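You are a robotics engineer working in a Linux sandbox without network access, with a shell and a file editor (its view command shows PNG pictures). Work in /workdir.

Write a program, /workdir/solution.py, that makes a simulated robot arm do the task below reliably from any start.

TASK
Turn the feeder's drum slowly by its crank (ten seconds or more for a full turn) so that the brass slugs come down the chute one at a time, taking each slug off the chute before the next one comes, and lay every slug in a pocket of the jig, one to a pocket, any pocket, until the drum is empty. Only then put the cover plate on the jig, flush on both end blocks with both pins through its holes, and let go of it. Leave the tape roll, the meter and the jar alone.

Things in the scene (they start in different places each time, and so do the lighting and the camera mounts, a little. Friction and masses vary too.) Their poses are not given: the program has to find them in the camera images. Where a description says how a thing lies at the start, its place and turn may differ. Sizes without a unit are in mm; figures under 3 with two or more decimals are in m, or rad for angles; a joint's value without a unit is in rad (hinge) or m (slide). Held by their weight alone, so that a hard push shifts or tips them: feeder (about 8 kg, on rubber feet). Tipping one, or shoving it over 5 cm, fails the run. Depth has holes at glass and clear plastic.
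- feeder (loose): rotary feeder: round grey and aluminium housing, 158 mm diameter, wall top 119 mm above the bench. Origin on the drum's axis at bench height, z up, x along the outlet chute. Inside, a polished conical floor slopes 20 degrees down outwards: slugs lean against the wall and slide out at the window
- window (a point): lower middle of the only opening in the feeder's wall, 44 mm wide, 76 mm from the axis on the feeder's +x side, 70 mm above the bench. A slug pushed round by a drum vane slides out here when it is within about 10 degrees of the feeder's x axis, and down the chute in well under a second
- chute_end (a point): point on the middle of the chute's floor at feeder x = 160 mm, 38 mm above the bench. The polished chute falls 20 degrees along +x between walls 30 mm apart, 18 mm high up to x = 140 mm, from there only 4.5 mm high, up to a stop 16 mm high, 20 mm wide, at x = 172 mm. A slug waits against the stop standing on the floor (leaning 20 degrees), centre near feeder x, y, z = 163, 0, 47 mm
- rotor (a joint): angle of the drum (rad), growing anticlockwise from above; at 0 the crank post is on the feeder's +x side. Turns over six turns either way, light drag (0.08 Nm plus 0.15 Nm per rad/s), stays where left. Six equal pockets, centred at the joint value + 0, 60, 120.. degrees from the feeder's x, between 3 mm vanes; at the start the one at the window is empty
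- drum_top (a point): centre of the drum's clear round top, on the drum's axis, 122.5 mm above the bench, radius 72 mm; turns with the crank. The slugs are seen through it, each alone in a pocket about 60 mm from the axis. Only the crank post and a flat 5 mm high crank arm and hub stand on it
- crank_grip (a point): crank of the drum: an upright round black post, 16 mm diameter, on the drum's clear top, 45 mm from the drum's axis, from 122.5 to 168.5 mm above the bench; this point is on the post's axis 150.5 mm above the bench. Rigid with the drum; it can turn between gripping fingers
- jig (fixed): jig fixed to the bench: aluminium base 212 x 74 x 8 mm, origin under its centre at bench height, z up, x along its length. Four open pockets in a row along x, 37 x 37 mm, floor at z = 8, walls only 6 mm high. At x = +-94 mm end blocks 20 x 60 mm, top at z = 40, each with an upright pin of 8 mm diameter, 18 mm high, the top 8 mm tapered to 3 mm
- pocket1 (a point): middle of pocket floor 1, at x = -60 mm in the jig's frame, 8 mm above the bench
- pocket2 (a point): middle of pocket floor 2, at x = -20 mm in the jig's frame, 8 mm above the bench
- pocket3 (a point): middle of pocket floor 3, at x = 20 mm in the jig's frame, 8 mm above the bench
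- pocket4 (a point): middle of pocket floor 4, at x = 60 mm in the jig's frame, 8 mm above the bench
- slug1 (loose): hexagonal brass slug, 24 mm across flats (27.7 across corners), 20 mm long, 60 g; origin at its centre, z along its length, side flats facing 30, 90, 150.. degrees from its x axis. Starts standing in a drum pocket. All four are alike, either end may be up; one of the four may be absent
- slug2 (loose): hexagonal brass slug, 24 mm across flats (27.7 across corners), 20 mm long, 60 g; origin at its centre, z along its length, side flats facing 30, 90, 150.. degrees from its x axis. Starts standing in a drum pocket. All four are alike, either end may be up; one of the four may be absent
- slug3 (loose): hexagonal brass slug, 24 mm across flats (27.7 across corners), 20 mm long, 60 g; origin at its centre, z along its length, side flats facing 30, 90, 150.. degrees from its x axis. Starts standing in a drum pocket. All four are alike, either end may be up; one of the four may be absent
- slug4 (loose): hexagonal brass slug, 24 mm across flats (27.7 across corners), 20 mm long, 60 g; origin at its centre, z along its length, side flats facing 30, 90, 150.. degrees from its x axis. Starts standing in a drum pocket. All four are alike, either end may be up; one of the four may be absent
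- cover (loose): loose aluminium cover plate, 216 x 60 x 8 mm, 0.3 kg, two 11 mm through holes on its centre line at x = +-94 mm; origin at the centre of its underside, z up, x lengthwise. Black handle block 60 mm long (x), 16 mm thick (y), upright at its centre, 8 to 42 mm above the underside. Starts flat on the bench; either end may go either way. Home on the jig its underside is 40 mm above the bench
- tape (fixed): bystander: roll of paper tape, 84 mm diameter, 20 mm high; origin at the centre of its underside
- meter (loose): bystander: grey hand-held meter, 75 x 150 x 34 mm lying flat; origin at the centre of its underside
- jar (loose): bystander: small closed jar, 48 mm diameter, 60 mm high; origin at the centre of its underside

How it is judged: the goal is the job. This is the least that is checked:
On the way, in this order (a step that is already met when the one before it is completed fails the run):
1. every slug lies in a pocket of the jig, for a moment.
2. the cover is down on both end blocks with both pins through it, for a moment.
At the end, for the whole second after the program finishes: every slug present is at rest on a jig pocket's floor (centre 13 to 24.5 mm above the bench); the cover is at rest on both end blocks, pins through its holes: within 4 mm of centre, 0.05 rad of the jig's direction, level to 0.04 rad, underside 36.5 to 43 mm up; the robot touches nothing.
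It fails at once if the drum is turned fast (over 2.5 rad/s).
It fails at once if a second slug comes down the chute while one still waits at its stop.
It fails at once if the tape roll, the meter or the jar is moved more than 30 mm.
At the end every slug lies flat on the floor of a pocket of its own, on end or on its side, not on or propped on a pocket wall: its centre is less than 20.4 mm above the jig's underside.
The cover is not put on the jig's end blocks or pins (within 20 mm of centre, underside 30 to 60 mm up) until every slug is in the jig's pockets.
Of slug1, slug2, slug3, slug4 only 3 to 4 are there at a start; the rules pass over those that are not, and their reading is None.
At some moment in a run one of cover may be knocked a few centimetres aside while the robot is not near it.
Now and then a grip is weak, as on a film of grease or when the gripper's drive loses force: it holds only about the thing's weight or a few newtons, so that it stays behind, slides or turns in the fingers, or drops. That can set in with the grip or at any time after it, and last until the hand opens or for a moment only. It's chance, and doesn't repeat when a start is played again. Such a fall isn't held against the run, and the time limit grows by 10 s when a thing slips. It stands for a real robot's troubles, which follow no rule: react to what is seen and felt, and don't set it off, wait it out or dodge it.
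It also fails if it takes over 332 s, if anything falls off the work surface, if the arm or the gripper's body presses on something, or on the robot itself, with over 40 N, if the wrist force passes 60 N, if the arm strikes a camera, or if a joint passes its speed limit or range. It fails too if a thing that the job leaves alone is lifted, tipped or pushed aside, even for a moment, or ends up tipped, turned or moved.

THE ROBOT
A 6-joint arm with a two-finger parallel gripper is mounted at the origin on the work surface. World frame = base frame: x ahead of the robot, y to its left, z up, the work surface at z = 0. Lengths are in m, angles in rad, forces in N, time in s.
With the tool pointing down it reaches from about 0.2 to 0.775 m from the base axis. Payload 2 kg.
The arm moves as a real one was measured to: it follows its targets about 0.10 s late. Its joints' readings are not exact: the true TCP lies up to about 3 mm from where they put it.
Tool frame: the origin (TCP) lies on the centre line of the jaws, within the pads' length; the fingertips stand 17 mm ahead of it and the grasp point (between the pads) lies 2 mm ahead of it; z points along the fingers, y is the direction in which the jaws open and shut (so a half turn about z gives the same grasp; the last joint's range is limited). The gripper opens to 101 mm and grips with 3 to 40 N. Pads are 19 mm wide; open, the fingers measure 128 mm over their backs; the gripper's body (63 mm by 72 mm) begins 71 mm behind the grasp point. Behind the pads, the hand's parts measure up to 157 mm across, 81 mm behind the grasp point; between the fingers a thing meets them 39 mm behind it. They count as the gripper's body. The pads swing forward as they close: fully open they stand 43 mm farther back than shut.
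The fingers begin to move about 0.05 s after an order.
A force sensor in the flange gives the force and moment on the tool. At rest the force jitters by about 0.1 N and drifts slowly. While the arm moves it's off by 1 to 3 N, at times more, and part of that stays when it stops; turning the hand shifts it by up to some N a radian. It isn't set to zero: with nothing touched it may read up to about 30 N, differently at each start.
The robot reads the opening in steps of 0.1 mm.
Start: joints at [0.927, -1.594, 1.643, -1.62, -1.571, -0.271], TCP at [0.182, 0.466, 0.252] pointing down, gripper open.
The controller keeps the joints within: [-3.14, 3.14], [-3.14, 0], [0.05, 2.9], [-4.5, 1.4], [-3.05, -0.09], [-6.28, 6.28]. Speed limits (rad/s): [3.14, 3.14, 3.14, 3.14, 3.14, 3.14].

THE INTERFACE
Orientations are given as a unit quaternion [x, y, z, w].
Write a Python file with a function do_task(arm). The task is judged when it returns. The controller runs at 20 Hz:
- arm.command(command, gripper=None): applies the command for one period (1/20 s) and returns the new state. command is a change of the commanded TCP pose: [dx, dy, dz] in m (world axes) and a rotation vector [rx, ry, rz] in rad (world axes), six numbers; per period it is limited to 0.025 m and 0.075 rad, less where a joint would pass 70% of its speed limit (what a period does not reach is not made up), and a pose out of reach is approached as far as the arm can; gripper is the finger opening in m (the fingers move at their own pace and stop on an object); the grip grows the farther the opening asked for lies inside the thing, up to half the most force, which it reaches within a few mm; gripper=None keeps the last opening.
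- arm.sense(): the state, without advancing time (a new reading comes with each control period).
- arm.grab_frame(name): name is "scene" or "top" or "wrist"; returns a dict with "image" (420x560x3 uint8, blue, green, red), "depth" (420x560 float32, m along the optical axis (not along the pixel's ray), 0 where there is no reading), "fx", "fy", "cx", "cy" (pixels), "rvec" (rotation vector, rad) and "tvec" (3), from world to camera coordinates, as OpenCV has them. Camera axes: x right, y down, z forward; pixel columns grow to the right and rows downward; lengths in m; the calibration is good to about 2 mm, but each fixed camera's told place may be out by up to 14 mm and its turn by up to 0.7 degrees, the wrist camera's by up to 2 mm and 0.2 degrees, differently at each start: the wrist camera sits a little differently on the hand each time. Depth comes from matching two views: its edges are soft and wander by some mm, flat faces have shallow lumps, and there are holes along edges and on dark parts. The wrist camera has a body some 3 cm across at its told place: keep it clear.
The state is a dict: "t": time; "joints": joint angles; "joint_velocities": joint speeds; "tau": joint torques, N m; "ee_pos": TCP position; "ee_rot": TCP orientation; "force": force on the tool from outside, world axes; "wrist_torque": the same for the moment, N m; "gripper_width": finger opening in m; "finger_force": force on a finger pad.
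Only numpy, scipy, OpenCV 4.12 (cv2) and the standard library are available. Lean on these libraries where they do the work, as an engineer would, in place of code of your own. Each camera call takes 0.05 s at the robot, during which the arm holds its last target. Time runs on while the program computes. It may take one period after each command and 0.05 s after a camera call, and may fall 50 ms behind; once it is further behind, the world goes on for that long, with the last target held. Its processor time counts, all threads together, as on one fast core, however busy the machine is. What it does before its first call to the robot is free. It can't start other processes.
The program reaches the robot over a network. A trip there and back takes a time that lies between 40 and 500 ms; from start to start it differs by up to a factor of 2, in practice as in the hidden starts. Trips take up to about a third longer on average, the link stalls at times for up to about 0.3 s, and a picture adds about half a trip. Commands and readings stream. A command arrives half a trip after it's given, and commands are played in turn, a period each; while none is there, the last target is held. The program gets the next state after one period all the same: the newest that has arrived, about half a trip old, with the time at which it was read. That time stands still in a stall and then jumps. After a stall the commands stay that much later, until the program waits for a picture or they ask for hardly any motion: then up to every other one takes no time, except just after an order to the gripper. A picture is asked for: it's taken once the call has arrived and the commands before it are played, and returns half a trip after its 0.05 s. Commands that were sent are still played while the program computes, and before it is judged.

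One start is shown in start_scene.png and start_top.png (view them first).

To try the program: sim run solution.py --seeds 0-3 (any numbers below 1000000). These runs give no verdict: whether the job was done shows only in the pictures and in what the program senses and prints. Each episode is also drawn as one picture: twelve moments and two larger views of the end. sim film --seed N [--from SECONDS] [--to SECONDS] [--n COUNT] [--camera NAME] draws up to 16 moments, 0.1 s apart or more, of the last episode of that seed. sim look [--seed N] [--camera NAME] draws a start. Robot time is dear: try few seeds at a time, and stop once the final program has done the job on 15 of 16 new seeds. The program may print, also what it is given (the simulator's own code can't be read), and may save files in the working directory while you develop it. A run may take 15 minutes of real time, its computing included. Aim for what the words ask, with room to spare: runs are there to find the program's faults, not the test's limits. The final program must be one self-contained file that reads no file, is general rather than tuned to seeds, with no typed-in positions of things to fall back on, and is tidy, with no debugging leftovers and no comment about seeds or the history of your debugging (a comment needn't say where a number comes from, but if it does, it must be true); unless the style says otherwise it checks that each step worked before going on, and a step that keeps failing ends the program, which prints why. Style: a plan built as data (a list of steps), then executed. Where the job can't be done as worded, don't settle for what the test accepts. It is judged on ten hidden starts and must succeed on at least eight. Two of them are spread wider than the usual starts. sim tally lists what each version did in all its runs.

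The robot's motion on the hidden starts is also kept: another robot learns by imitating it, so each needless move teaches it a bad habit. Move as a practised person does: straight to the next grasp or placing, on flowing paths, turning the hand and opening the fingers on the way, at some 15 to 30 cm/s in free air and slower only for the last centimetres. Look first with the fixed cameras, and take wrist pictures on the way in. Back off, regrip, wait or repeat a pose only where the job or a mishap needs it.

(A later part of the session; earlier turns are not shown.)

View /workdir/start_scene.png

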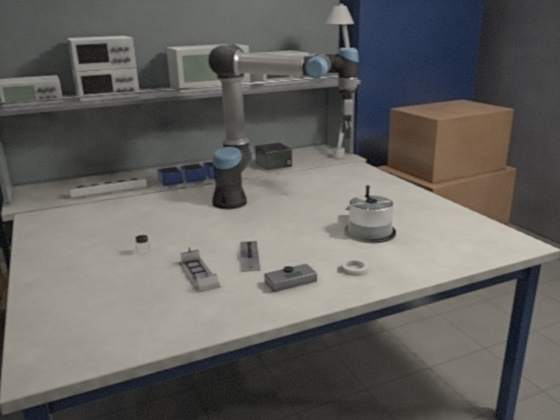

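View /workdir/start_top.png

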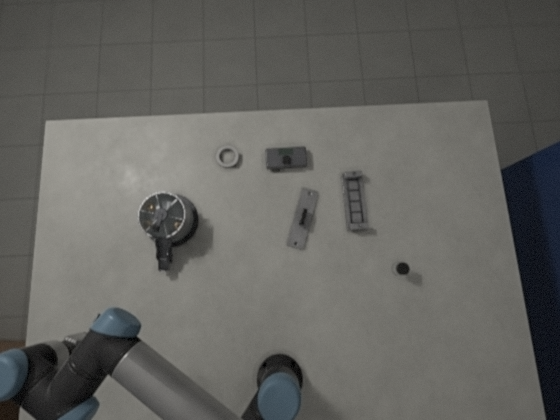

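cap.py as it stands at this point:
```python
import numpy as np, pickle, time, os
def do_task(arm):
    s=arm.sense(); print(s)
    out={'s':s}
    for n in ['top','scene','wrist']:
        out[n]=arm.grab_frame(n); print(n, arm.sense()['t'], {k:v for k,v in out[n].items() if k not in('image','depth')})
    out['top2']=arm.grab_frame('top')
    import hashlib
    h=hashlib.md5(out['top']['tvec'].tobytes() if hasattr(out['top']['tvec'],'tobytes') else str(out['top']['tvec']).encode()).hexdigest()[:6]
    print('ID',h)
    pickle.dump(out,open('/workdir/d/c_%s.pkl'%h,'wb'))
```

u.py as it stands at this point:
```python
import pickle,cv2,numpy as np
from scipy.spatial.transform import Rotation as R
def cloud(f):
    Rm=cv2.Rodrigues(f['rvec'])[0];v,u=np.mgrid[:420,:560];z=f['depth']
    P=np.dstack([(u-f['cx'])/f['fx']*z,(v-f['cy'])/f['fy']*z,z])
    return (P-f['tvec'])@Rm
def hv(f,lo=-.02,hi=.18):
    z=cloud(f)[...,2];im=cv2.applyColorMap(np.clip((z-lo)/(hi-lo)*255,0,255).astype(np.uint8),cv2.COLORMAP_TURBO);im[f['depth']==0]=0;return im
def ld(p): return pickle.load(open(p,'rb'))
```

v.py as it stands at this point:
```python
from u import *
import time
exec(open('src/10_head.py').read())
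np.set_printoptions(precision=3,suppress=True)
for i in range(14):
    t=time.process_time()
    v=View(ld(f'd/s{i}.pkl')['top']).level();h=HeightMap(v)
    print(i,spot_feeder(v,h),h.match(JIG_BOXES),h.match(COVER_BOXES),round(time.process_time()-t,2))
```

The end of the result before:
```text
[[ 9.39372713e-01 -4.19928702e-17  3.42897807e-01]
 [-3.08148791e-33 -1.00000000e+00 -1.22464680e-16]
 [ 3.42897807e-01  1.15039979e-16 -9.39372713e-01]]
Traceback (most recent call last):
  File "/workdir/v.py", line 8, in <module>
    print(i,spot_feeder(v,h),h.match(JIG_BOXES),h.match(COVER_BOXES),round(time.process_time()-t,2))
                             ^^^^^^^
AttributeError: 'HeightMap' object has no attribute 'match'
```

```bash
cd /workdir; sed -i 's/h.match(JIG_BOXES),h.match(COVER_BOXES)/h.jig(),h.cover()/' v.py; OMP_NUM_THREADS=1 python3 v.py | paste - - -; sed -i '/print(np.sort(misfit/d' src/10_head.py
cat src/10_head.py src/30_motion.py t1.py > cap.py; sim run cap.py --seeds 0-5 > log.txt; head -30 log.txt;  awk '/^seed/{s=$2; sub(":","",s)} /ID/{print "mv d/c_"$2".pkl d/w"s".pkl"}' log.txt | sh
cat > v.py <<'E'
from u import *
d=ld('d/w0.pkl');e=ld('d/w1.pkl')
cv2.imwrite('a.png',np.vstack([np.hstack([d[n]['image'],hv(d[n],-.01,.18 if n[0]=='f' else .06),e[n]['image']]) for n in ['f1','f2','f3','c','j']]))
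E
python3 v.py
```

View /workdir/a.png

```text
[0.146 1.053]	[0.155 0.155 0.162]	0 [0.64  0.2   0.    2.548] [ 0.464 -0.342  0.    -3.045] [ 0.439 -0.109  0.     2.525] 0.13
[0.153 0.77  0.869]	[0.18  0.181 0.185]	1 [0.59  0.281 0.    3.124] [ 0.538 -0.317  0.     2.945] [ 0.554  0.047  0.    -2.753] 0.09
[0.173 0.685]	[0.174 0.177 0.178]	2 [0.569 0.311 0.    2.915] [ 0.594 -0.209  0.     2.922] [ 0.525 -0.049  0.    -2.742] 0.08
[0.158 0.592 0.655]	[0.16  0.162 0.164]	3 [0.475 0.306 0.    3.072] [ 0.49  -0.259  0.     2.835] [ 0.53  -0.089  0.     2.929] 0.08
[0.16  0.652 1.159]	[0.202 0.204 0.212]	4 [0.616 0.216 0.    2.793] [ 0.499 -0.281  0.     2.964] [ 0.492  0.075  0.    -3.104] 0.09
[0.15  1.033 1.034]	[0.191 0.194 0.194]	5 [0.578 0.249 0.    2.88 ] [ 0.453 -0.188  0.     2.831] [ 0.585 -0.065  0.    -2.994] 0.1
[0.149 0.617 0.789]	[0.179 0.181 0.184]	6 [0.501 0.348 0.    3.194] [ 0.534 -0.203  0.     3.118] [ 0.413 -0.025  0.    -2.555] 0.08
[0.193 0.756 0.923]	[0.19  0.191 0.192]	7 [0.547 0.24  0.    2.775] [ 0.481 -0.334  0.    -3.109] [ 0.434  0.092  0.    -3.083] 0.1
[0.153 0.577 0.637]	[0.195 0.199 0.201]	8 [0.513 0.358 0.    3.299] [ 0.415 -0.258  0.    -3.086] [ 0.529 -0.076  0.     2.775] 0.1
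[0.142 0.509 0.887]	[0.187 0.188 0.19 ]	9 [0.486 0.399 0.    3.508] [ 0.459 -0.378  0.     2.887] [ 0.547  0.012  0.    -2.816] 0.11
[0.175 0.76  0.838]	[0.18  0.18  0.185]	10 [0.495 0.382 0.    3.194] [ 0.6   -0.212  0.     3.029] [ 0.486  0.023  0.    -2.657] 0.08
[0.161 0.857]	[0.191 0.193 0.195]	11 [0.443 0.282 0.    2.67 ] [ 0.463 -0.392  0.    -2.927] [ 0.426 -0.099  0.     2.759] 0.11
[0.152 0.878]	[0.159 0.16  0.167]	12 [0.491 0.41  0.    3.019] [ 0.622 -0.173  0.     3.089] [ 0.431 -0.049  0.    -2.808] 0.11
[0.156]	[0.192 0.193 0.196]	13 [0.492 0.372 0.    3.072] [ 0.521 -0.404  0.    -2.854] [ 0.556 -0.121  0.    -2.958] 0.1
seed 0: ran (13.09 s, 0.17 s of it while the program computed)
  peaks (forces smoothed over 0.04 s; joint_speed as a share of its limit): {'wrist_N': 1.92, 'joint_speed': 0.37}
  printed:
    f1 [3.34210176e-06 1.04863169e-05 2.61441456e-05] 3.1417 0.10073900000000001
    f2 [ 5.74286870e-07  2.63297347e-06 -4.10395691e-06] 5.8167 0.10073900000000001
    f3 [ 5.12832774e-05 -3.42857381e-05  2.20714974e-05] 7.325 0.050042
    c [ 1.44737857e-05 -1.55556088e-05  2.15799229e-05] 10.1417 0.050042
    j [ 3.34097513e-05 -6.77647430e-06  4.77345879e-05] 11.75 0.023973
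    ID 0f6693
seed 1: ran (12.35 s, 0.15 s of it while the program computed)
  peaks (forces smoothed over 0.04 s; joint_speed as a share of its limit): {'wrist_N': 1.93, 'joint_speed': 0.35}
  printed:
    f1 [-3.82192465e-07  1.26916022e-05  2.40125030e-05] 2.625 0.10073900000000001
    f2 [ 3.07152920e-06 -3.34375648e-06  2.90686158e-06] 5.25 0.10073900000000001
    f3 [4.90714273e-05 1.98904788e-06 2.55713091e-05] 6.7333 0.050042
    c [6.40462467e-06 1.66548841e-05 3.70047421e-05] 8.7583 0.050042
    j [1.89727053e-05 1.03538040e-05 2.57760653e-05] 11.0333 0.023973
    ID 865baf
seed 2: ran (12.47 s, 0.17 s of it while the program computed)
  peaks (forces smoothed over 0.04 s; joint_speed as a share of its limit): {'wrist_N': 1.93, 'joint_speed': 0.33}
  printed:
    f1 [-1.99097047e-05  1.89693817e-05  2.28921629e-05] 2.6333 0.10073900000000001
    f2 [-5.31035195e-06  6.82000923e-06 -3.66248833e-07] 5.375 0.10073900000000001
    f3 [4.11212776e-05 3.98156295e-06 2.85997135e-05] 6.9 0.050042
    c [-1.49397273e-06  9.76611697e-08  5.13432656e-06] 9.8583 0.050042
    j [2.06987227e-05 1.39803388e-05 5.34883121e-05] 11.125 0.023973
    ID d11504
seed 3: ran (11.87 s, 0.22 s of it while the program computed)
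  peaks (forces smoothed over 0.04 s; joint_speed as a share of its limit): {'wrist_N': 1.92, 'joint_speed': 0.32}
  printed:
```

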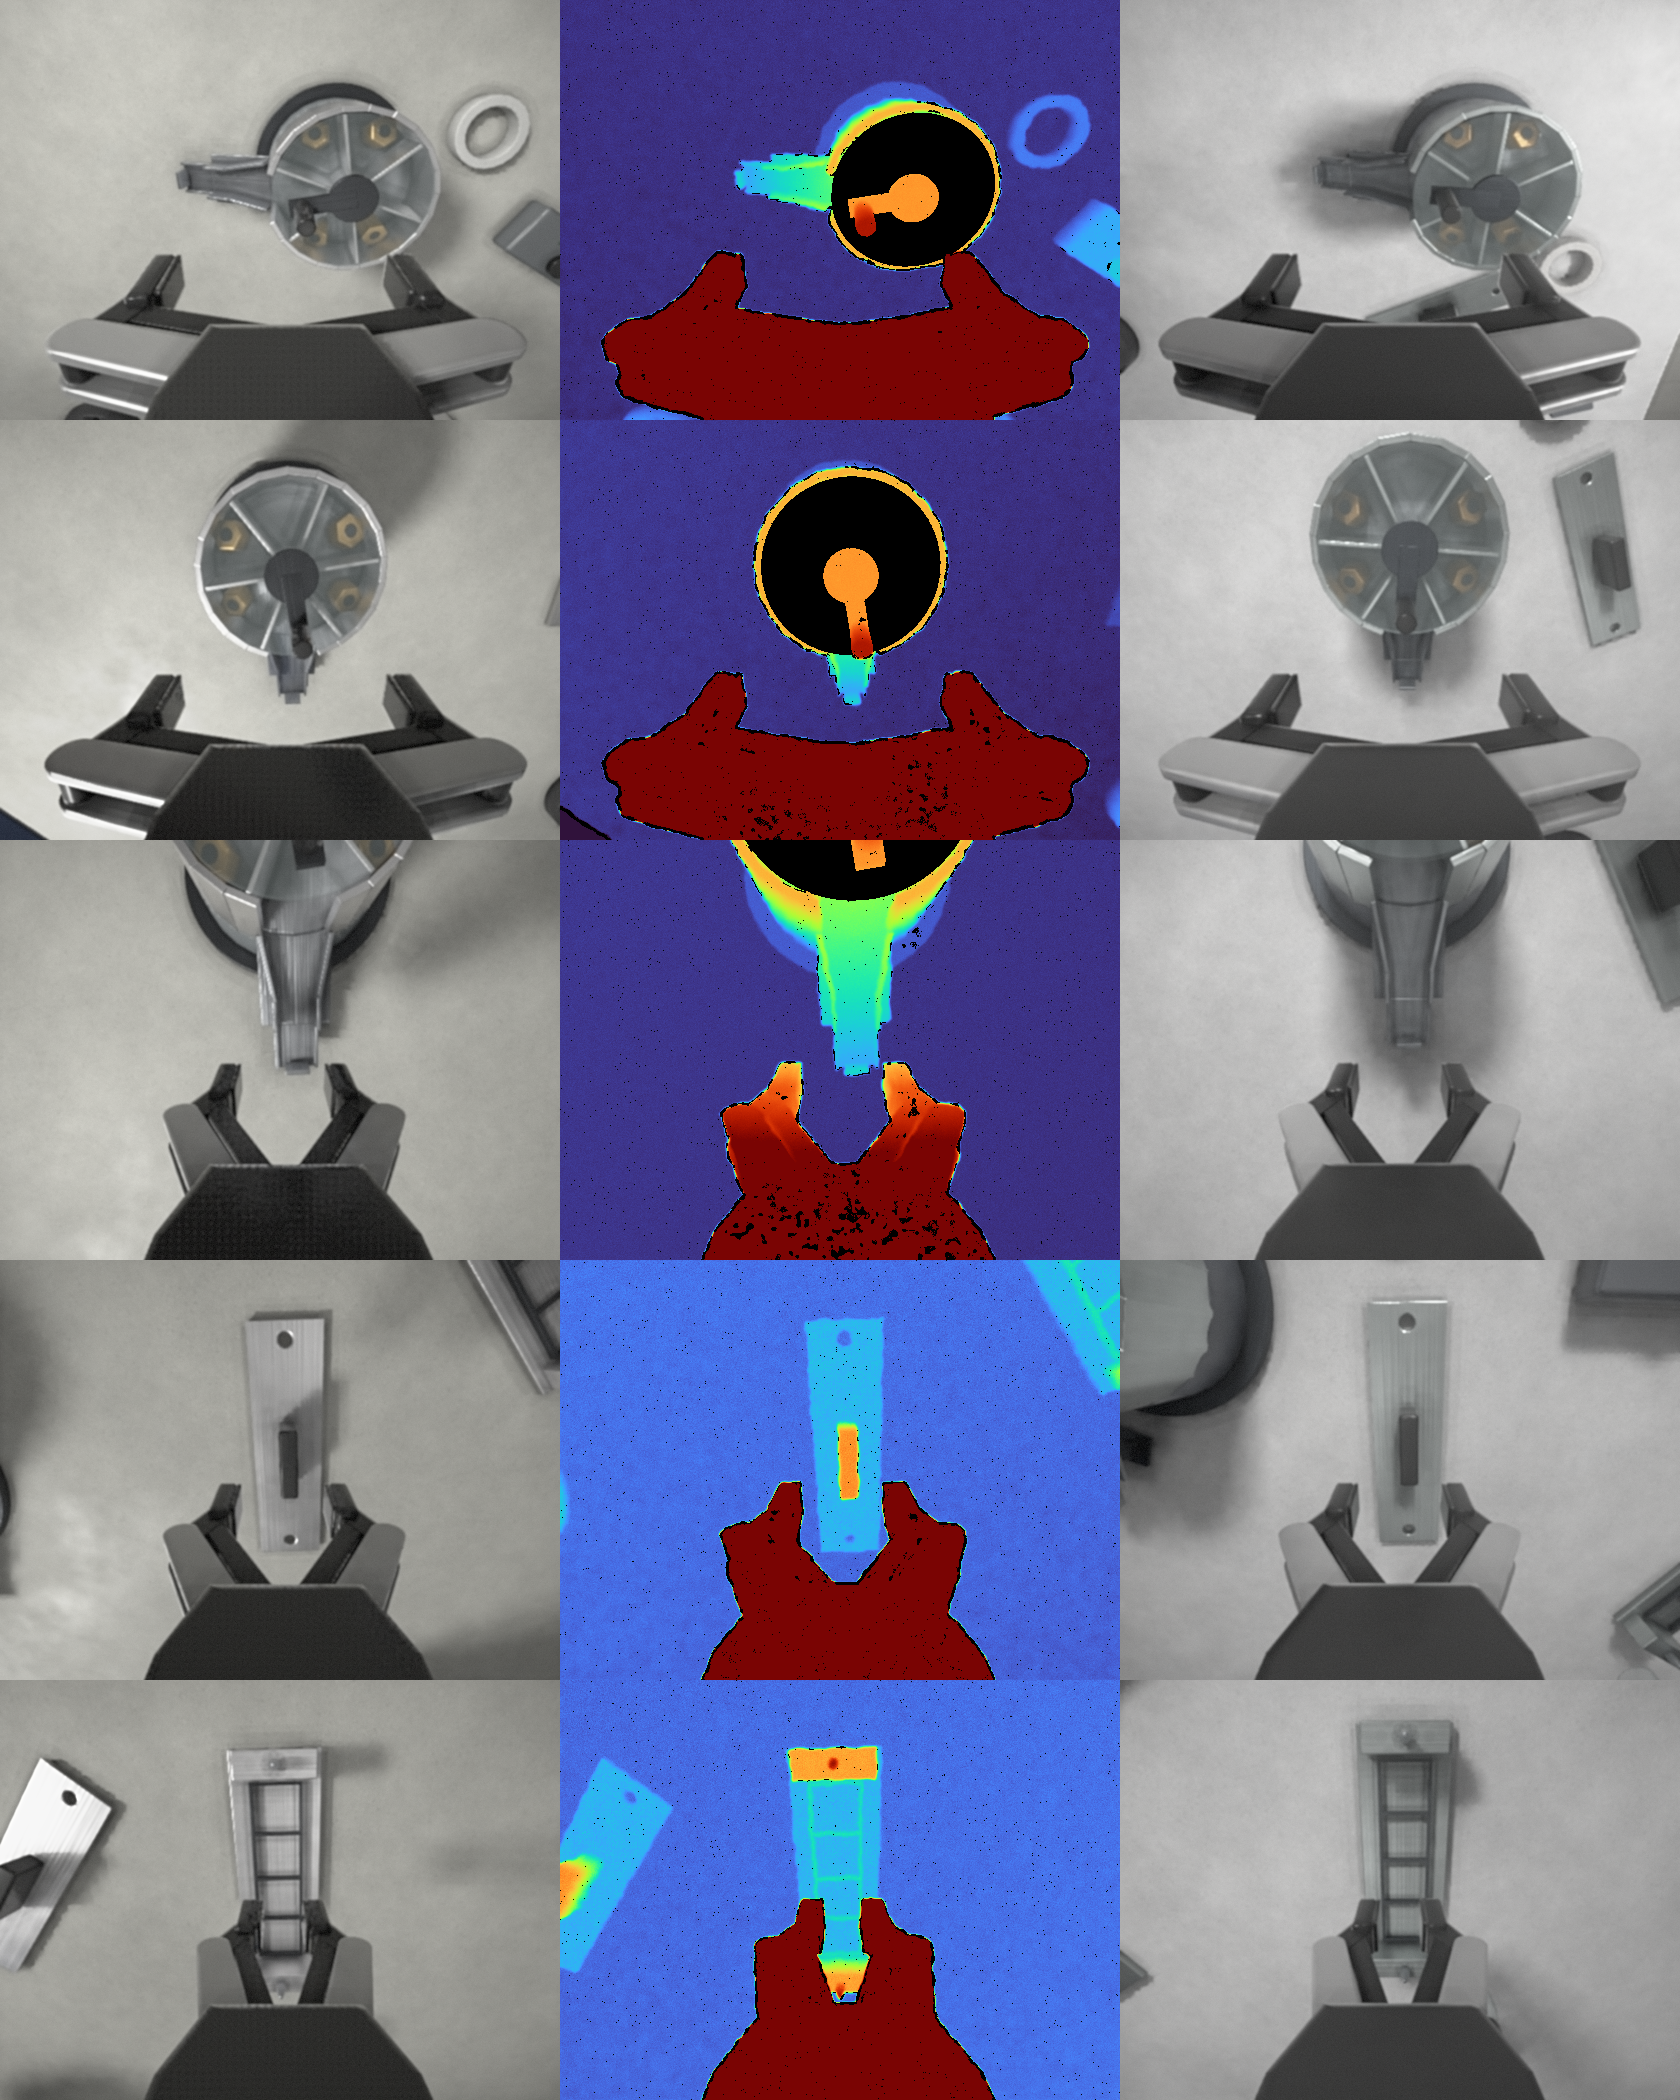

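```bash
cd /workdir; cat > v.py <<'E'
from u import *
exec(open('src/10_head.py').read())
np.set_printoptions(precision=1,suppress=True)
for i in range(6):
    d=ld(f'd/w{i}.pkl')
    for n in ['f1','f2','f3','c','j']:
        v=View(d[n]);p=v.points();b=p[np.abs(p[:,2])<.012]
        A=np.c_[b[:,:2]-d[n]['s']['ee_pos'][:2],np.ones(len(b))];pl=np.array([0,0,np.median(b[:,2])])
        for k in range(3):
            m=np.abs(A@pl-b[:,2])<.003;pl=np.linalg.lstsq(A[m],b[m,2],rcond=None)[0]
        s=d[n]['s'];t=(p-s['ee_pos'])@R.from_quat(s['ee_rot']).as_matrix()
        w=s['gripper_width']
        f=t[(abs(t[:,0])<.03)&(t[:,2]<.02)&(t[:,2]>-.005)&(abs(t[:,1])<.05)]
        body=t[(t[:,2]<-.075)&(t[:,2]>-.09)&(t[:,0]>0.025)&(abs(t[:,1])<.05)]
        o=''
        if len(f)>50:
            f=f[f[:,0]>0.004];l=f[f[:,1]<0];r=f[f[:,1]>0]
            o=(np.median(l,0)*1e3,np.median(r,0)*1e3)
        print(i,n,pl*1e3,round(np.std((A@pl-b[:,2])[m])*1e3,2),'body',np.median(body,0)*1e3,*o)
ims=[cv2.resize(ld(f'd/w{i}.pkl')['f2']['image'][0:300,150:430],None,fx=2,fy=2) for i in range(6)]
cv2.imwrite('a.png',np.vstack([np.hstack(ims[:3]),np.hstack(ims[3:])]))
E
python3 v.py
```

View /workdir/a.png

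```text
0 f1 [ 1.9 -0.2 -1.5] 0.85 body [nan nan nan]
0 f2 [ 5.1  2.3 -1.4] 0.84 body [nan nan nan]
0 f3 [ 3.3  1.3 -1.1] 0.72 body [nan nan nan] [  8.1 -29.8   0.9] [ 8.1 30.6  0.7]
0 c [ 3.3 -0.3 -1. ] 0.72 body [nan nan nan] [  8.1 -30.2   0.7] [ 8.3 30.3  0.6]
0 j [ 0.3 -1.7 -0.9] 0.72 body [nan nan nan] [  8.3 -18.    2.7] [ 8.3 17.6  3. ]
1 f1 [ 4.  -1.7  0.9] 0.85 body [nan nan nan]
1 f2 [3.3 0.5 0.9] 0.83 body [nan nan nan]
1 f3 [ 2.9 -1.8  0.9] 0.73 body [nan nan nan] [  8.6 -32.3   1.1] [ 9.1 28.8  0.6]
1 c [ 2.4 -2.   0.7] 0.72 body [nan nan nan] [  9.  -32.7   0.7] [ 9.2 28.4  0.4]
1 j [ 1.1 -3.2  0.8] 0.71 body [nan nan nan] [  9.3 -20.1   2.3] [ 9.2 16.3  2.4]
2 f1 [ 6.5 -0.7 -1.9] 0.85 body [nan nan nan]
2 f2 [ 3.7 -1.6 -1.9] 0.83 body [nan nan nan]
2 f3 [ 2.8 -2.4 -1.7] 0.72 body [nan nan nan] [  7.8 -30.1   0.4] [ 8.2 30.6  0.5]
2 c [ 3.8 -4.9 -1.4] 0.73 body [nan nan nan] [  7.7 -29.9   0.7] [ 8.  30.6  0.5]
2 j [ 2.1 -5.3 -1.4] 0.72 body [nan nan nan] [  7.7 -18.1   3.6] [ 8.  18.   3.3]
3 f1 [ 3.2 -1.1  1. ] 0.85 body [nan nan nan]
3 f2 [3.1 1.7 1. ] 0.83 body [nan nan nan]
3 f3 [2.4 0.3 1.4] 0.72 body [nan nan nan] [ 10.  -30.9   0.1] [ 9.7 30.3  0.4]
3 c [ 2.2 -1.6  0.9] 0.73 body [nan nan nan] [  9.7 -30.8   0.4] [ 9.7 30.   0.7]
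3 j [ 1.3 -2.3  0.9] 0.72 body [nan nan nan] [  9.8 -18.3   2.8] [ 9.9 17.1  2.6]
4 f1 [ 3.5 -1.9 -1.3] 0.86 body [nan nan nan]
4 f2 [ 3.3  0.6 -1.3] 0.84 body [nan nan nan]
4 f3 [ 2.1 -1.3 -0.8] 0.73 body [nan nan nan] [  9.8 -30.5   1.1] [ 9.3 30.1  2. ]
4 c [ 2.3 -1.1 -1.4] 0.72 body [nan nan nan] [ 10.  -30.9   1. ] [ 9.5 30.   1.5]
4 j [ 0.9 -3.  -1.4] 0.71 body [nan nan nan] [ 10.2 -18.6   4.6] [ 9.8 17.2  3.7]
5 f1 [ 5.2 -1.  -0.3] 0.85 body [nan nan nan]
5 f2 [ 4.  -0.9 -0.4] 0.83 body [nan nan nan]
5 f3 [ 3.1 -1.6  0.4] 0.72 body [nan nan nan] [ 10.7 -30.    0.8] [10.6 30.2  0.9]
5 c [ 3.3 -3.6 -0.6] 0.72 body [nan nan nan] [ 10.8 -29.6   0.7] [10.6 30.1  1.2]
5 j [ 1.9 -4.3 -0.6] 0.71 body [nan nan nan] [ 11.3 -17.6   3.7] [11.  17.7  3.6]
numpy/_core/fromnumeric.py:3860: RuntimeWarning: Mean of empty slice.
  return _methods._mean(a, axis=axis, dtype=dtype,
numpy/_core/_methods.py:136: RuntimeWarning: invalid value encountered in divide
  ret = um.true_divide(
```

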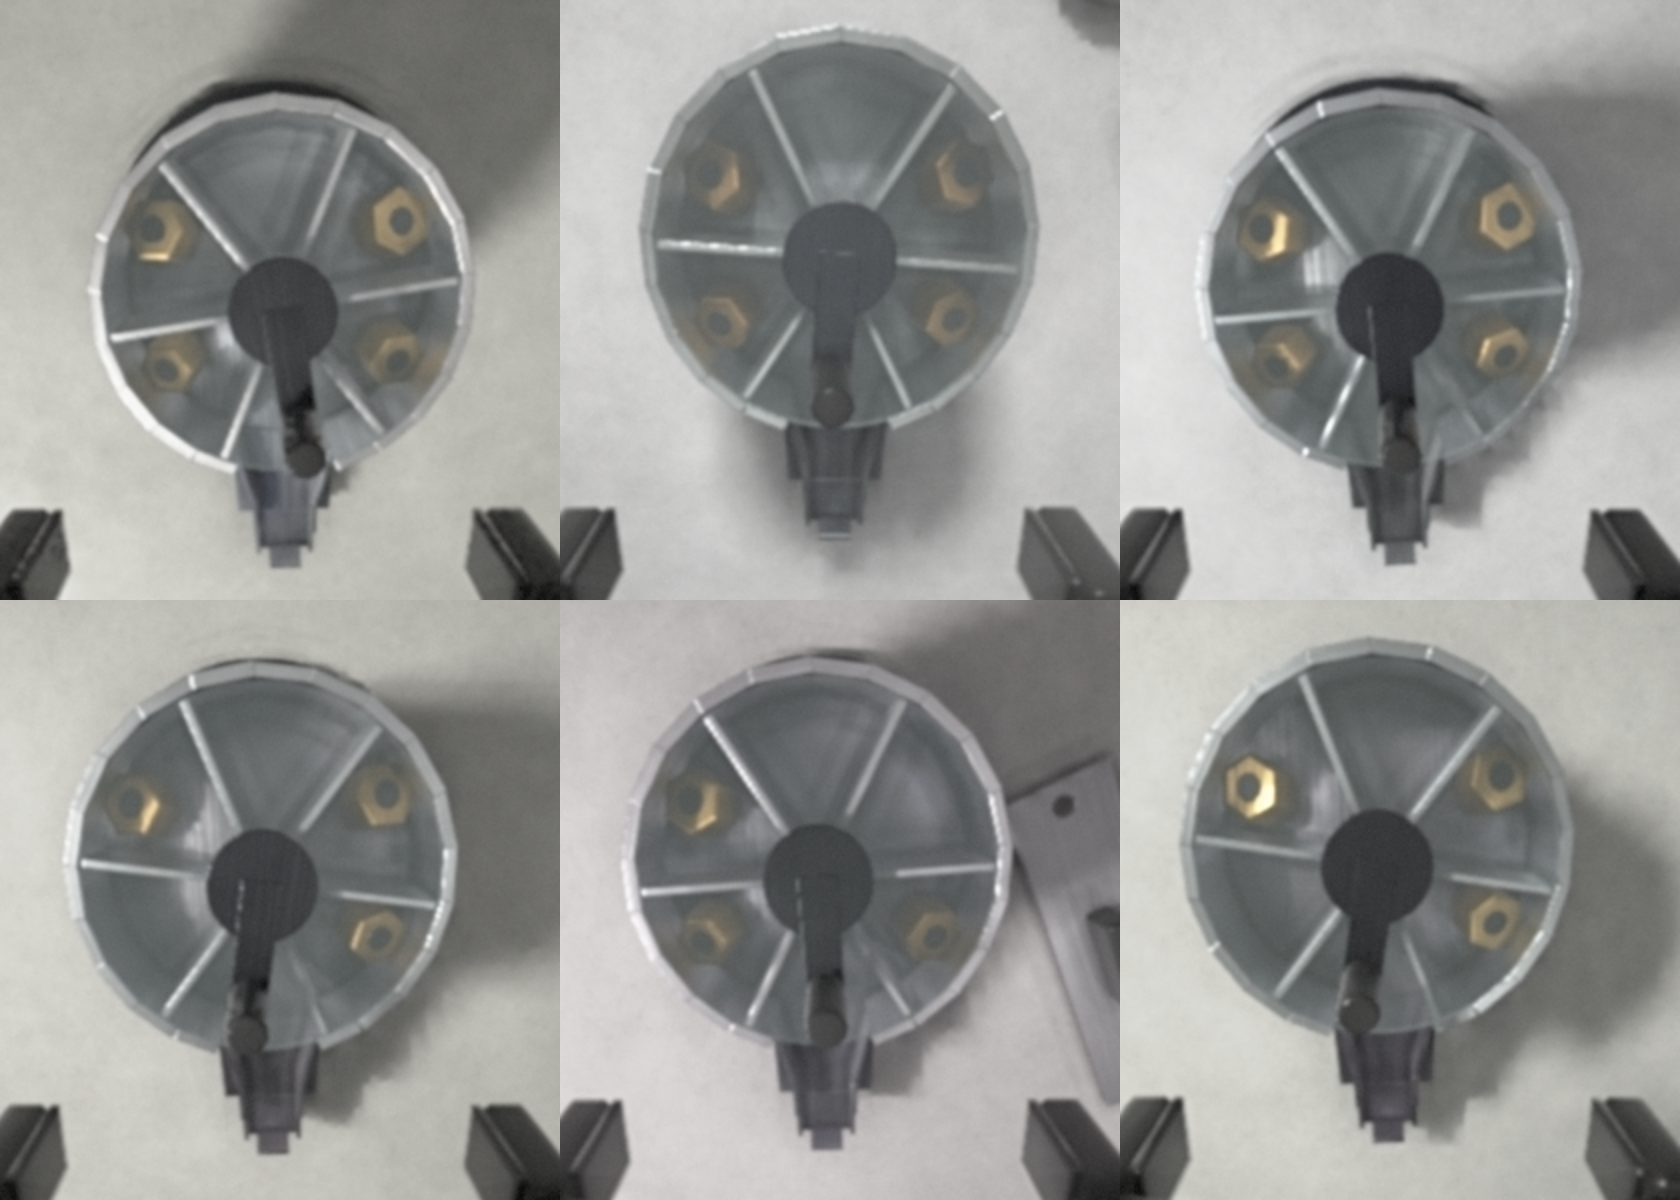

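```bash
cd /workdir; cat > src/20_fine.py <<'E'
class Pose:
    """A rigid frame: `pose(points)` carries points out of it, `pose.local(points)` into it."""

    def __init__(self, pos, rot):
        self.pos, self.rot = np.array(pos, float), rot
        self.axes = rot.as_matrix().T

    @classmethod
    def upright(cls, pos, yaw):
        return cls(pos, Rotation.from_rotvec(yaw * UP))

    def __call__(self, points):
        return np.asarray(points, float) @ self.axes + self.pos

    def __mul__(self, other):
        return Pose(self(other.pos), self.rot * other.rot)

    def local(self, points):
        return (np.asarray(points, float) - self.pos) @ self.axes.T

    def inv(self):
        return Pose(self.local([0, 0, 0]), self.rot.inv())

    @property
    def yaw(self):
        return heading(self.axes[0])

JIG = np.array([(0, 0, 0.106, 0.037, 0.008), (-PIN_X, 0, 0.010, 0.030, 0.040), (PIN_X, 0, 0.010, 0.030, 0.040)]
               + [(x, 0, 0.0015, 0.0215, 0.013) for x in (-0.08,-0.04, 0, 0.04,0.08)]
               + [(0, y, 0.0815, 0.0015, 0.013) for y in (-0.02, 0.02)])
COVER = np.array([(0, 0, 0.108, 0.030, 0.008), (0, 0, 0.030, 0.008, 0.042)])

def box_distance(boxes, points):
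    x, y, half_x, half_y, top = boxes.T[:, :, None]
    excess = np.array([np.abs(points[:, 0] - x) - half_x, np.abs(points[:, 1] - y) - half_y, points[:, 2] - top])
    return np.min(np.sqrt(np.sum(np.maximum(excess, 0) ** 2, axis=0)) + np.minimum(excess.max(axis=0), 0), axis=0)

def fit(distance, points, pose, free=range(6), bands=(0.02, 0.005), count=1200):
    free = list(free)
    for band in bands:
        near = points[np.abs(distance(pose.local(points))) < band]
        if len(near) < 30:
            return pose
        near = near[np.random.default_rng(0).permutation(len(near))[:count]]

        def moved(values, start=pose):
            change = np.zeros(6)
            change[free] = values
            return Pose(start.pos + change[:3] * 0.01, Rotation.from_rotvec(change[3:] * 0.2) * start.rot)

        result = least_squares(lambda v: np.r_[distance(moved(v).local(near)) / (band / 4), 0.3 * v],
                               np.zeros(len(free)), loss="cauchy", max_nfev=20, ftol=1e-4, xtol=1e-3)
        pose = moved(result.x)
    return pose

def brassiness(view):
    b, g, r = cv2.split(cv2.GaussianBlur(view.image.astype(np.float32), (0, 0), 1.0))
    warmth = (r - b) / (r + b + 20)
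    return warmth - np.median(warmth[::4, ::4])

def fit_feeder(view, points, rough):
    holes = cv2.morphologyEx((view.depth == 0).astype(np.uint8), cv2.MORPH_OPEN, np.ones((5, 5), np.uint8))
    outlines = [view.on_plane(o[:, 0], LID_Z)[:, :2] for o in cv2.findContours(holes, cv2.RETR_EXTERNAL, cv2.CHAIN_APPROX_NONE)[0]]
    rim = np.vstack(outlines)
    rim = rim[np.linalg.norm(rim - rough.pos[:2], axis=1) < LID_RADIUS + 0.04]
    centre = rough.pos[:2]
    for scale in (0.01, 0.001):
        result = least_squares(lambda c: np.linalg.norm(rim - c, axis=1) - LID_RADIUS, centre, loss="cauchy", f_scale=scale)
        centre = result.x
    d = points[:, :2] - centre
    r = np.linalg.norm(d, axis=1)
    angle = wrap(heading(d.T) - rough.yaw)
    chute = (r > 0.11) & (r < 0.168) & (np.abs(points[:, 2] - (0.038 + 0.364 * (0.16 - r)) - 0.008) < 0.012) & (np.abs(angle) < 0.45)
    yaw = rough.yaw + np.mean(np.percentile(angle[chute], [4, 96]))
    crank = (points[:, 2] > LID_Z + 0.002) & (points[:, 2] < 0.173) & (r > 0.027) & (r < 0.058)
    arm=crank&(points[:,2]<0.13); top=crank&(points[:,2]>0.166)
    print('rim',np.sum(abs(result.fun)<.0015),np.median(result.fun)*1e3,'crank',[ (m.sum(),np.degrees(wrap(heading(d[m].mean(0))-yaw)).round(1)) for m in (crank,arm,top)],np.linalg.norm(d[top].mean(0))*1e3)
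    return Pose.upright(np.r_[centre, 0], yaw), wrap(heading(d[crank].mean(0)) - yaw)
E
cat > v.py <<'E'
from u import *
import time
from functools import partial
exec(open('src/10_head.py').read());exec(open('src/20_fine.py').read())
np.set_printoptions(precision=1,suppress=True,legacy='1.25')
tiles=[]
def ortho(v,pose,z,x0,x1):
    g=np.mgrid[x1:x0:-.0002,.04:-.04:-.0002].transpose(1,2,0);g=np.dstack([g,np.full(g.shape[:2],z)])
    uv=v.project(pose(g)).astype(np.float32);im=cv2.remap(v.image,uv[...,0],uv[...,1],cv2.INTER_CUBIC)
    P=lambda x,y:(round((.04-y)/.0002),round((x1-x)/.0002))
    return im[:200].copy(),P
for i in range(6):
    d=ld(f'd/w{i}.pkl')
    v=View(d['top']).level();h=HeightMap(v);F,J,C=[Pose.upright(p[:3],p[3] if k==0 else wrap(p[3],np.pi)) for k,p in enumerate([spot_feeder(v,h),h.jig(),h.cover()])]
    for n in ['f1','f2']:
        v=View(d[n]).level();f,a=fit_feeder(v,v.points(),F);B=brassiness(v)
        sc=[]
        for k in range(6):
            r,t=np.mgrid[.044:.072:.002,-.44:.45:.03];t=t+a+k*np.pi/3
            uv=v.project(f(np.dstack([r*np.cos(t),r*np.sin(t),r*0+.092])))
            sc.append(np.percentile(ndimage.map_coordinates(B,[uv[...,1],uv[...,0]],order=1),88))
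        print(i,n,f.pos*1e3,np.degrees(f.yaw).round(1),np.degrees(F.yaw).round(1),np.array(sc)*100)
    col=[]
    for n,M,P0 in [('j',JIG,J),('c',COVER,C)]:
        t=time.process_time();v=View(d[n]).level();p=v.points();l=P0.local(p);p=p[(p[:,2]>.004)&(p[:,2]<.046)&(abs(l[:,0])<.14)&(abs(l[:,1])<.065)]
        q=fit(partial(box_distance,M),p,P0,(0,1,5) if n=='j' else range(6),(.04,.012,.005));print(n,q.pos*1e3,np.degrees(q.rot.as_rotvec()),(q.pos-P0.pos)*1e3,time.process_time()-t)
        if n=='j':
            im,P=ortho(v,q,.04,.07,.115);cv2.rectangle(im,P(.104,.03),P(.084,-.03),(0,0,255));cv2.circle(im,P(.094,0),20,(0,0,255));col.append(im)
            im,P=ortho(v,q,.014,-.045,0.0);cv2.rectangle(im,P(-.0015,.0185),P(-.0385,-.0185),(0,0,255));col.append(im)
        else:
            for s in (1,-1):
                im,P=ortho(v,q,.008,s*.094-.025,s*.094+.02);cv2.rectangle(im,P(.108,.03),P(-.108,-.03),(0,0,255));cv2.circle(im,P(s*.094,0),27,(0,0,255));col.append(im)
    tiles.append(np.hstack(col))
    for n in ['f3','c']:
        s=d[n]['s'];t=(View(d[n]).points()-s['ee_pos'])@R.from_quat(s['ee_rot']).as_matrix()
        f=t[(abs(t[:,0]-.0095)<.005)&(t[:,2]<.02)&(t[:,2]>-.005)&(abs(t[:,1])<.05)];f=f[abs(f[:,0]-np.median(f[:,0]))<.001]
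        print('tip',np.percentile(f[:,2],[90,97])*1e3)
cv2.imwrite('a.png',np.vstack(tiles))
E
OMP_NUM_THREADS=1 python3 v.py
```

View /workdir/a.png

```text
rim 449 0.32993628051627977 crank [(1038, 4.5), (366, 4.4), (309, 7.2)] 45.121983066996556
0 f1 [624.6 199.6   0. ] 147.1 146.0 [-2.7  5.1  8.8 -2.6  9.3  5.7]
rim 486 0.11746465891271374 crank [(932, 7.0), (253, 6.9), (284, 7.4)] 43.552726982033384
0 f2 [623.  201.2   0. ] 148.4 146.0 [-2.7  6.2 10.1 -3.6  9.3  6.7]
j [ 454.2 -339.2    0. ] [0.  0.  6.7] [-10.   3.   0.] 0.08360199099999999
c [ 429.7 -109.8   -0. ] [  0.2  -0.  -33.4] [-9.1 -0.9 -0. ] 0.07782572799999998
tip [5.4 7.6]
tip [5.1 7.5]
rim 423 -0.3789947567595722 crank [(1022, -6.2), (342, -7.0), (307, -3.2)] 44.82322157359083
1 f1 [595.4 273.4   0. ] 178.2 179.0 [-1.7  5.3  5.5 -1.7 10.9  7.8]
rim 511 -0.6012465325029998 crank [(962, -4.8), (310, -4.6), (332, -4.4)] 43.743443095024226
1 f2 [596.7 274.8   0. ] 179.5 179.0 [-1.2  5.3  5.5 -2.2  5.9  5.5]
j [ 545.2 -320.     0. ] [  0.    0.  -11.3] [ 7.4 -3.1  0. ] 0.069981399
c [561.7  45.3  -0.2] [ 0.1  0.  23.2] [ 7.5 -2.1 -0.2] 0.052812345000000205
tip [5.2 7.2]
tip [4.5 6.5]
rim 456 0.3035636304642153 crank [(1036, 0.1), (386, -0.4), (327, 2.5)] 45.19503903275146
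2 f1 [556.9 309.7   0. ] 168.5 167.0 [-2.   9.  10.4 -2.1  9.   8.6]
rim 485 0.00849176917455674 crank [(960, 2.3), (256, 1.9), (300, 2.5)] 43.8611120788684
2 f2 [555.6 312.1   0. ] 169.8 167.0 [-1.5 10.2 12.3 -2.2 12.2  8.4]
j [ 586.2 -206.8    0. ] [  0.    0.  -13.2] [-8.2  2.3  0. ] 0.06751106600000001
c [519.7 -49.6  -0. ] [-0.2 -0.  22.8] [-5.6 -0.7 -0. ] 0.06465415499999994
tip [5.  7.3]
tip [5.1 7.1]
rim 459 -0.30432515721597747 crank [(1005, -10.9), (346, -11.7), (310, -8.1)] 44.60299370614423
3 f1 [470.6 307.4   0. ] 177.2 176.0 [-3.2  5.9  5.6 -3.4  3.  -3.4]
rim 496 -0.5122636753847054 crank [(964, -9.8), (291, -9.5), (315, -9.7)] 43.413119960129514
3 f2 [471.2 306.7   0. ] 178.7 176.0 [-2.5  6.4  5.8 -3.5  5.9 -3.7]
j [ 488.8 -257.     0. ] [  0.    0.  -15.5] [-1.   1.9  0. ] 0.06262748599999979
c [529.5 -87.4  -0.1] [  0.2   0.  -10.7] [-0.1  1.3 -0.1] 0.05706955899999988
tip [4.5 6.8]
tip [4.7 6.8]
rim 453 -0.3124342310852207 crank [(1010, 0.2), (363, 0.0), (315, 3.2)] 44.999463089762386
4 f1 [614.  220.2   0. ] 160.5 160.0 [-2.1  4.3 -2.8 -2.4  5.3  4.4]
rim 494 -0.5615963055707329 crank [(934, 2.8), (276, 2.8), (303, 2.7)] 43.317913092579005
4 f2 [614.5 219.3   0. ] 161.7 160.0 [-1.8  4.7 -3.4 -3.4  8.   5.1]
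j [ 507.  -278.7    0. ] [ 0.  0. -9.] [8.4 2.6 0. ] 0.0627513930000001
c [492.2  73.4  -0.2] [0.  0.  5.8] [ 0.7 -1.8 -0.2] 0.05768460200000014
tip [6.9 9.8]
tip [6.6 9.4]
rim 457 -0.43954357029400704 crank [(992, -11.9), (354, -12.8), (305, -8.9)] 44.98676237868602
5 f1 [580.7 252.8   0. ] 165.9 165.0 [-2.8  9.   7.1 -3.3  6.9 -2.9]
rim 502 -0.6664878708502325 crank [(944, -10.3), (291, -10.3), (306, -10.2)] 43.95204493713947
5 f2 [581.8 250.5   0. ] 166.9 165.0 [-1.9  9.4  7.8 -3.1 10.9 -3.4]
j [ 455.9 -188.8    0. ] [  0.    0.  -16.1] [ 3.2 -1.2  0. ] 0.0711426890000002
c [585.9 -60.8  -0.1] [-0.2 -0.  10.7] [ 0.5  4.5 -0.1] 0.061134046999999914
tip [6.1 8.6]
tip [5.9 7.2]
```

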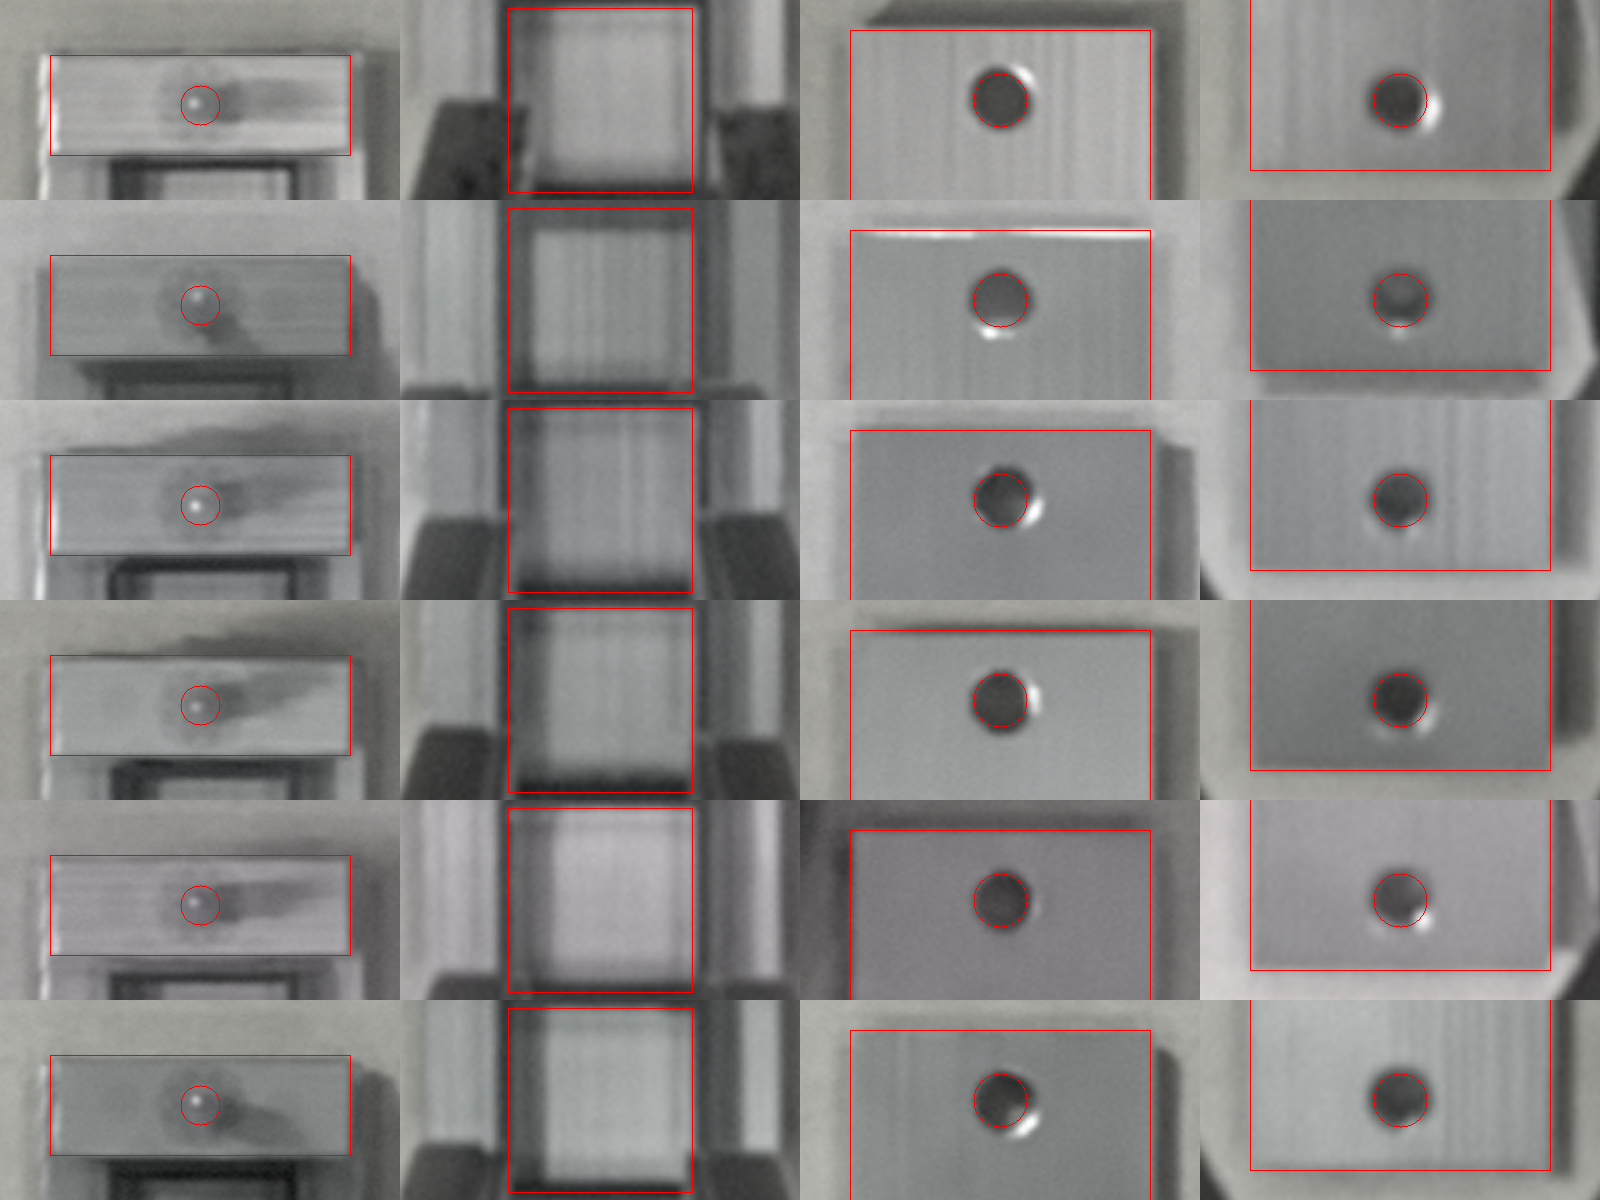

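```bash
cd /workdir; cat > v2.py <<'E'
from u import *
exec(open('src/10_head.py').read())
np.set_printoptions(precision=1,suppress=True,legacy='1.25')
d=ld('d/w3.pkl')
for n in ['c','j']:
    s=d[n]['s'];t=(View(d[n]).points()-s['ee_pos'])@R.from_quat(s['ee_rot']).as_matrix()*1e3
    t=t[t[:,0]>7]
    for z in range(15,-100,-8):
        f=t[(abs(t[:,2]-z)<4)]
        if len(f)>10: print(n,z,len(f),np.percentile(f[:,0],[50,98]),np.percentile(abs(f[:,1]),[2,99]))
for n in ['f1','f2','f3','c','j']: print(d[n]['s']['force'],d[n]['s']['joints'])
E
python3 v2.py
```

```text
c 7 85 [ 9.4 10.6] [24.8 37.9]
c -1 283 [10.  10.9] [24.9 37.6]
c -9 298 [ 9.9 11. ] [24.9 37.5]
c -17 409 [ 9.9 11.1] [24.8 38.3]
c -25 416 [ 8.9 10.7] [26.4 38.7]
c -33 80 [7.7 9.3] [31.5 52.2]
c -41 513 [10.1 10.9] [36.6 53.4]
c -49 922 [10.2 11.2] [32.5 51.2]
c -57 1121 [10.2 11.1] [27.6 47. ]
c -65 1413 [10.2 11.2] [21.8 42.6]
c -73 1608 [10.4 12. ] [ 6.7 38.4]
c -81 2835 [13.9 15. ] [ 0.8 33.4]
c -89 4337 [14.1 15.1] [ 0.6 30. ]
c -97 5994 [14.1 15.2] [ 0.6 32.6]
j 15 36 [ 8.8 10.1] [12.4 24.2]
j 7 199 [10. 11.] [12.4 24.9]
j -1 269 [10. 11.] [12.2 24.8]
j -9 302 [10.2 11.1] [11.9 24.5]
j -17 494 [ 9.2 11. ] [12.6 25. ]
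j -25 76 [7.3 9.1] [20.1 37.8]
j -33 371 [10.1 11. ] [23.6 39.9]
j -41 701 [10.1 11.1] [23.4 38.6]
j -49 796 [10.2 11. ] [20.5 37.2]
j -57 1014 [10.3 11.2] [18.6 34.6]
j -65 1254 [10.3 11.3] [15.5 32.4]
j -73 1261 [10.5 12. ] [ 5.4 30.8]
j -81 2474 [13.9 15. ] [ 0.6 28.3]
j -89 4312 [14.1 15.1] [ 0.6 29.6]
j -97 6108 [14.1 15.2] [ 0.7 32.8]
[ 7.4 -0.2 -0.2] [ 0.4 -1.6  1.7 -1.7 -1.6 -1.1]
[ 7.2 -2.3  1.1] [ 0.4 -1.5  1.7 -1.7 -1.6  0.4]
[ 8.3 -1.6  1.1] [ 0.7 -1.8  2.3 -2.3 -1.8  0.7]
[ 7.3 -2.1  0.5] [-0.4 -1.4  1.8 -2.  -1.6 -0.2]
[ 7.1 -2.1 -0.2] [-0.7 -1.4  1.8 -2.  -1.6 -0.4]
```

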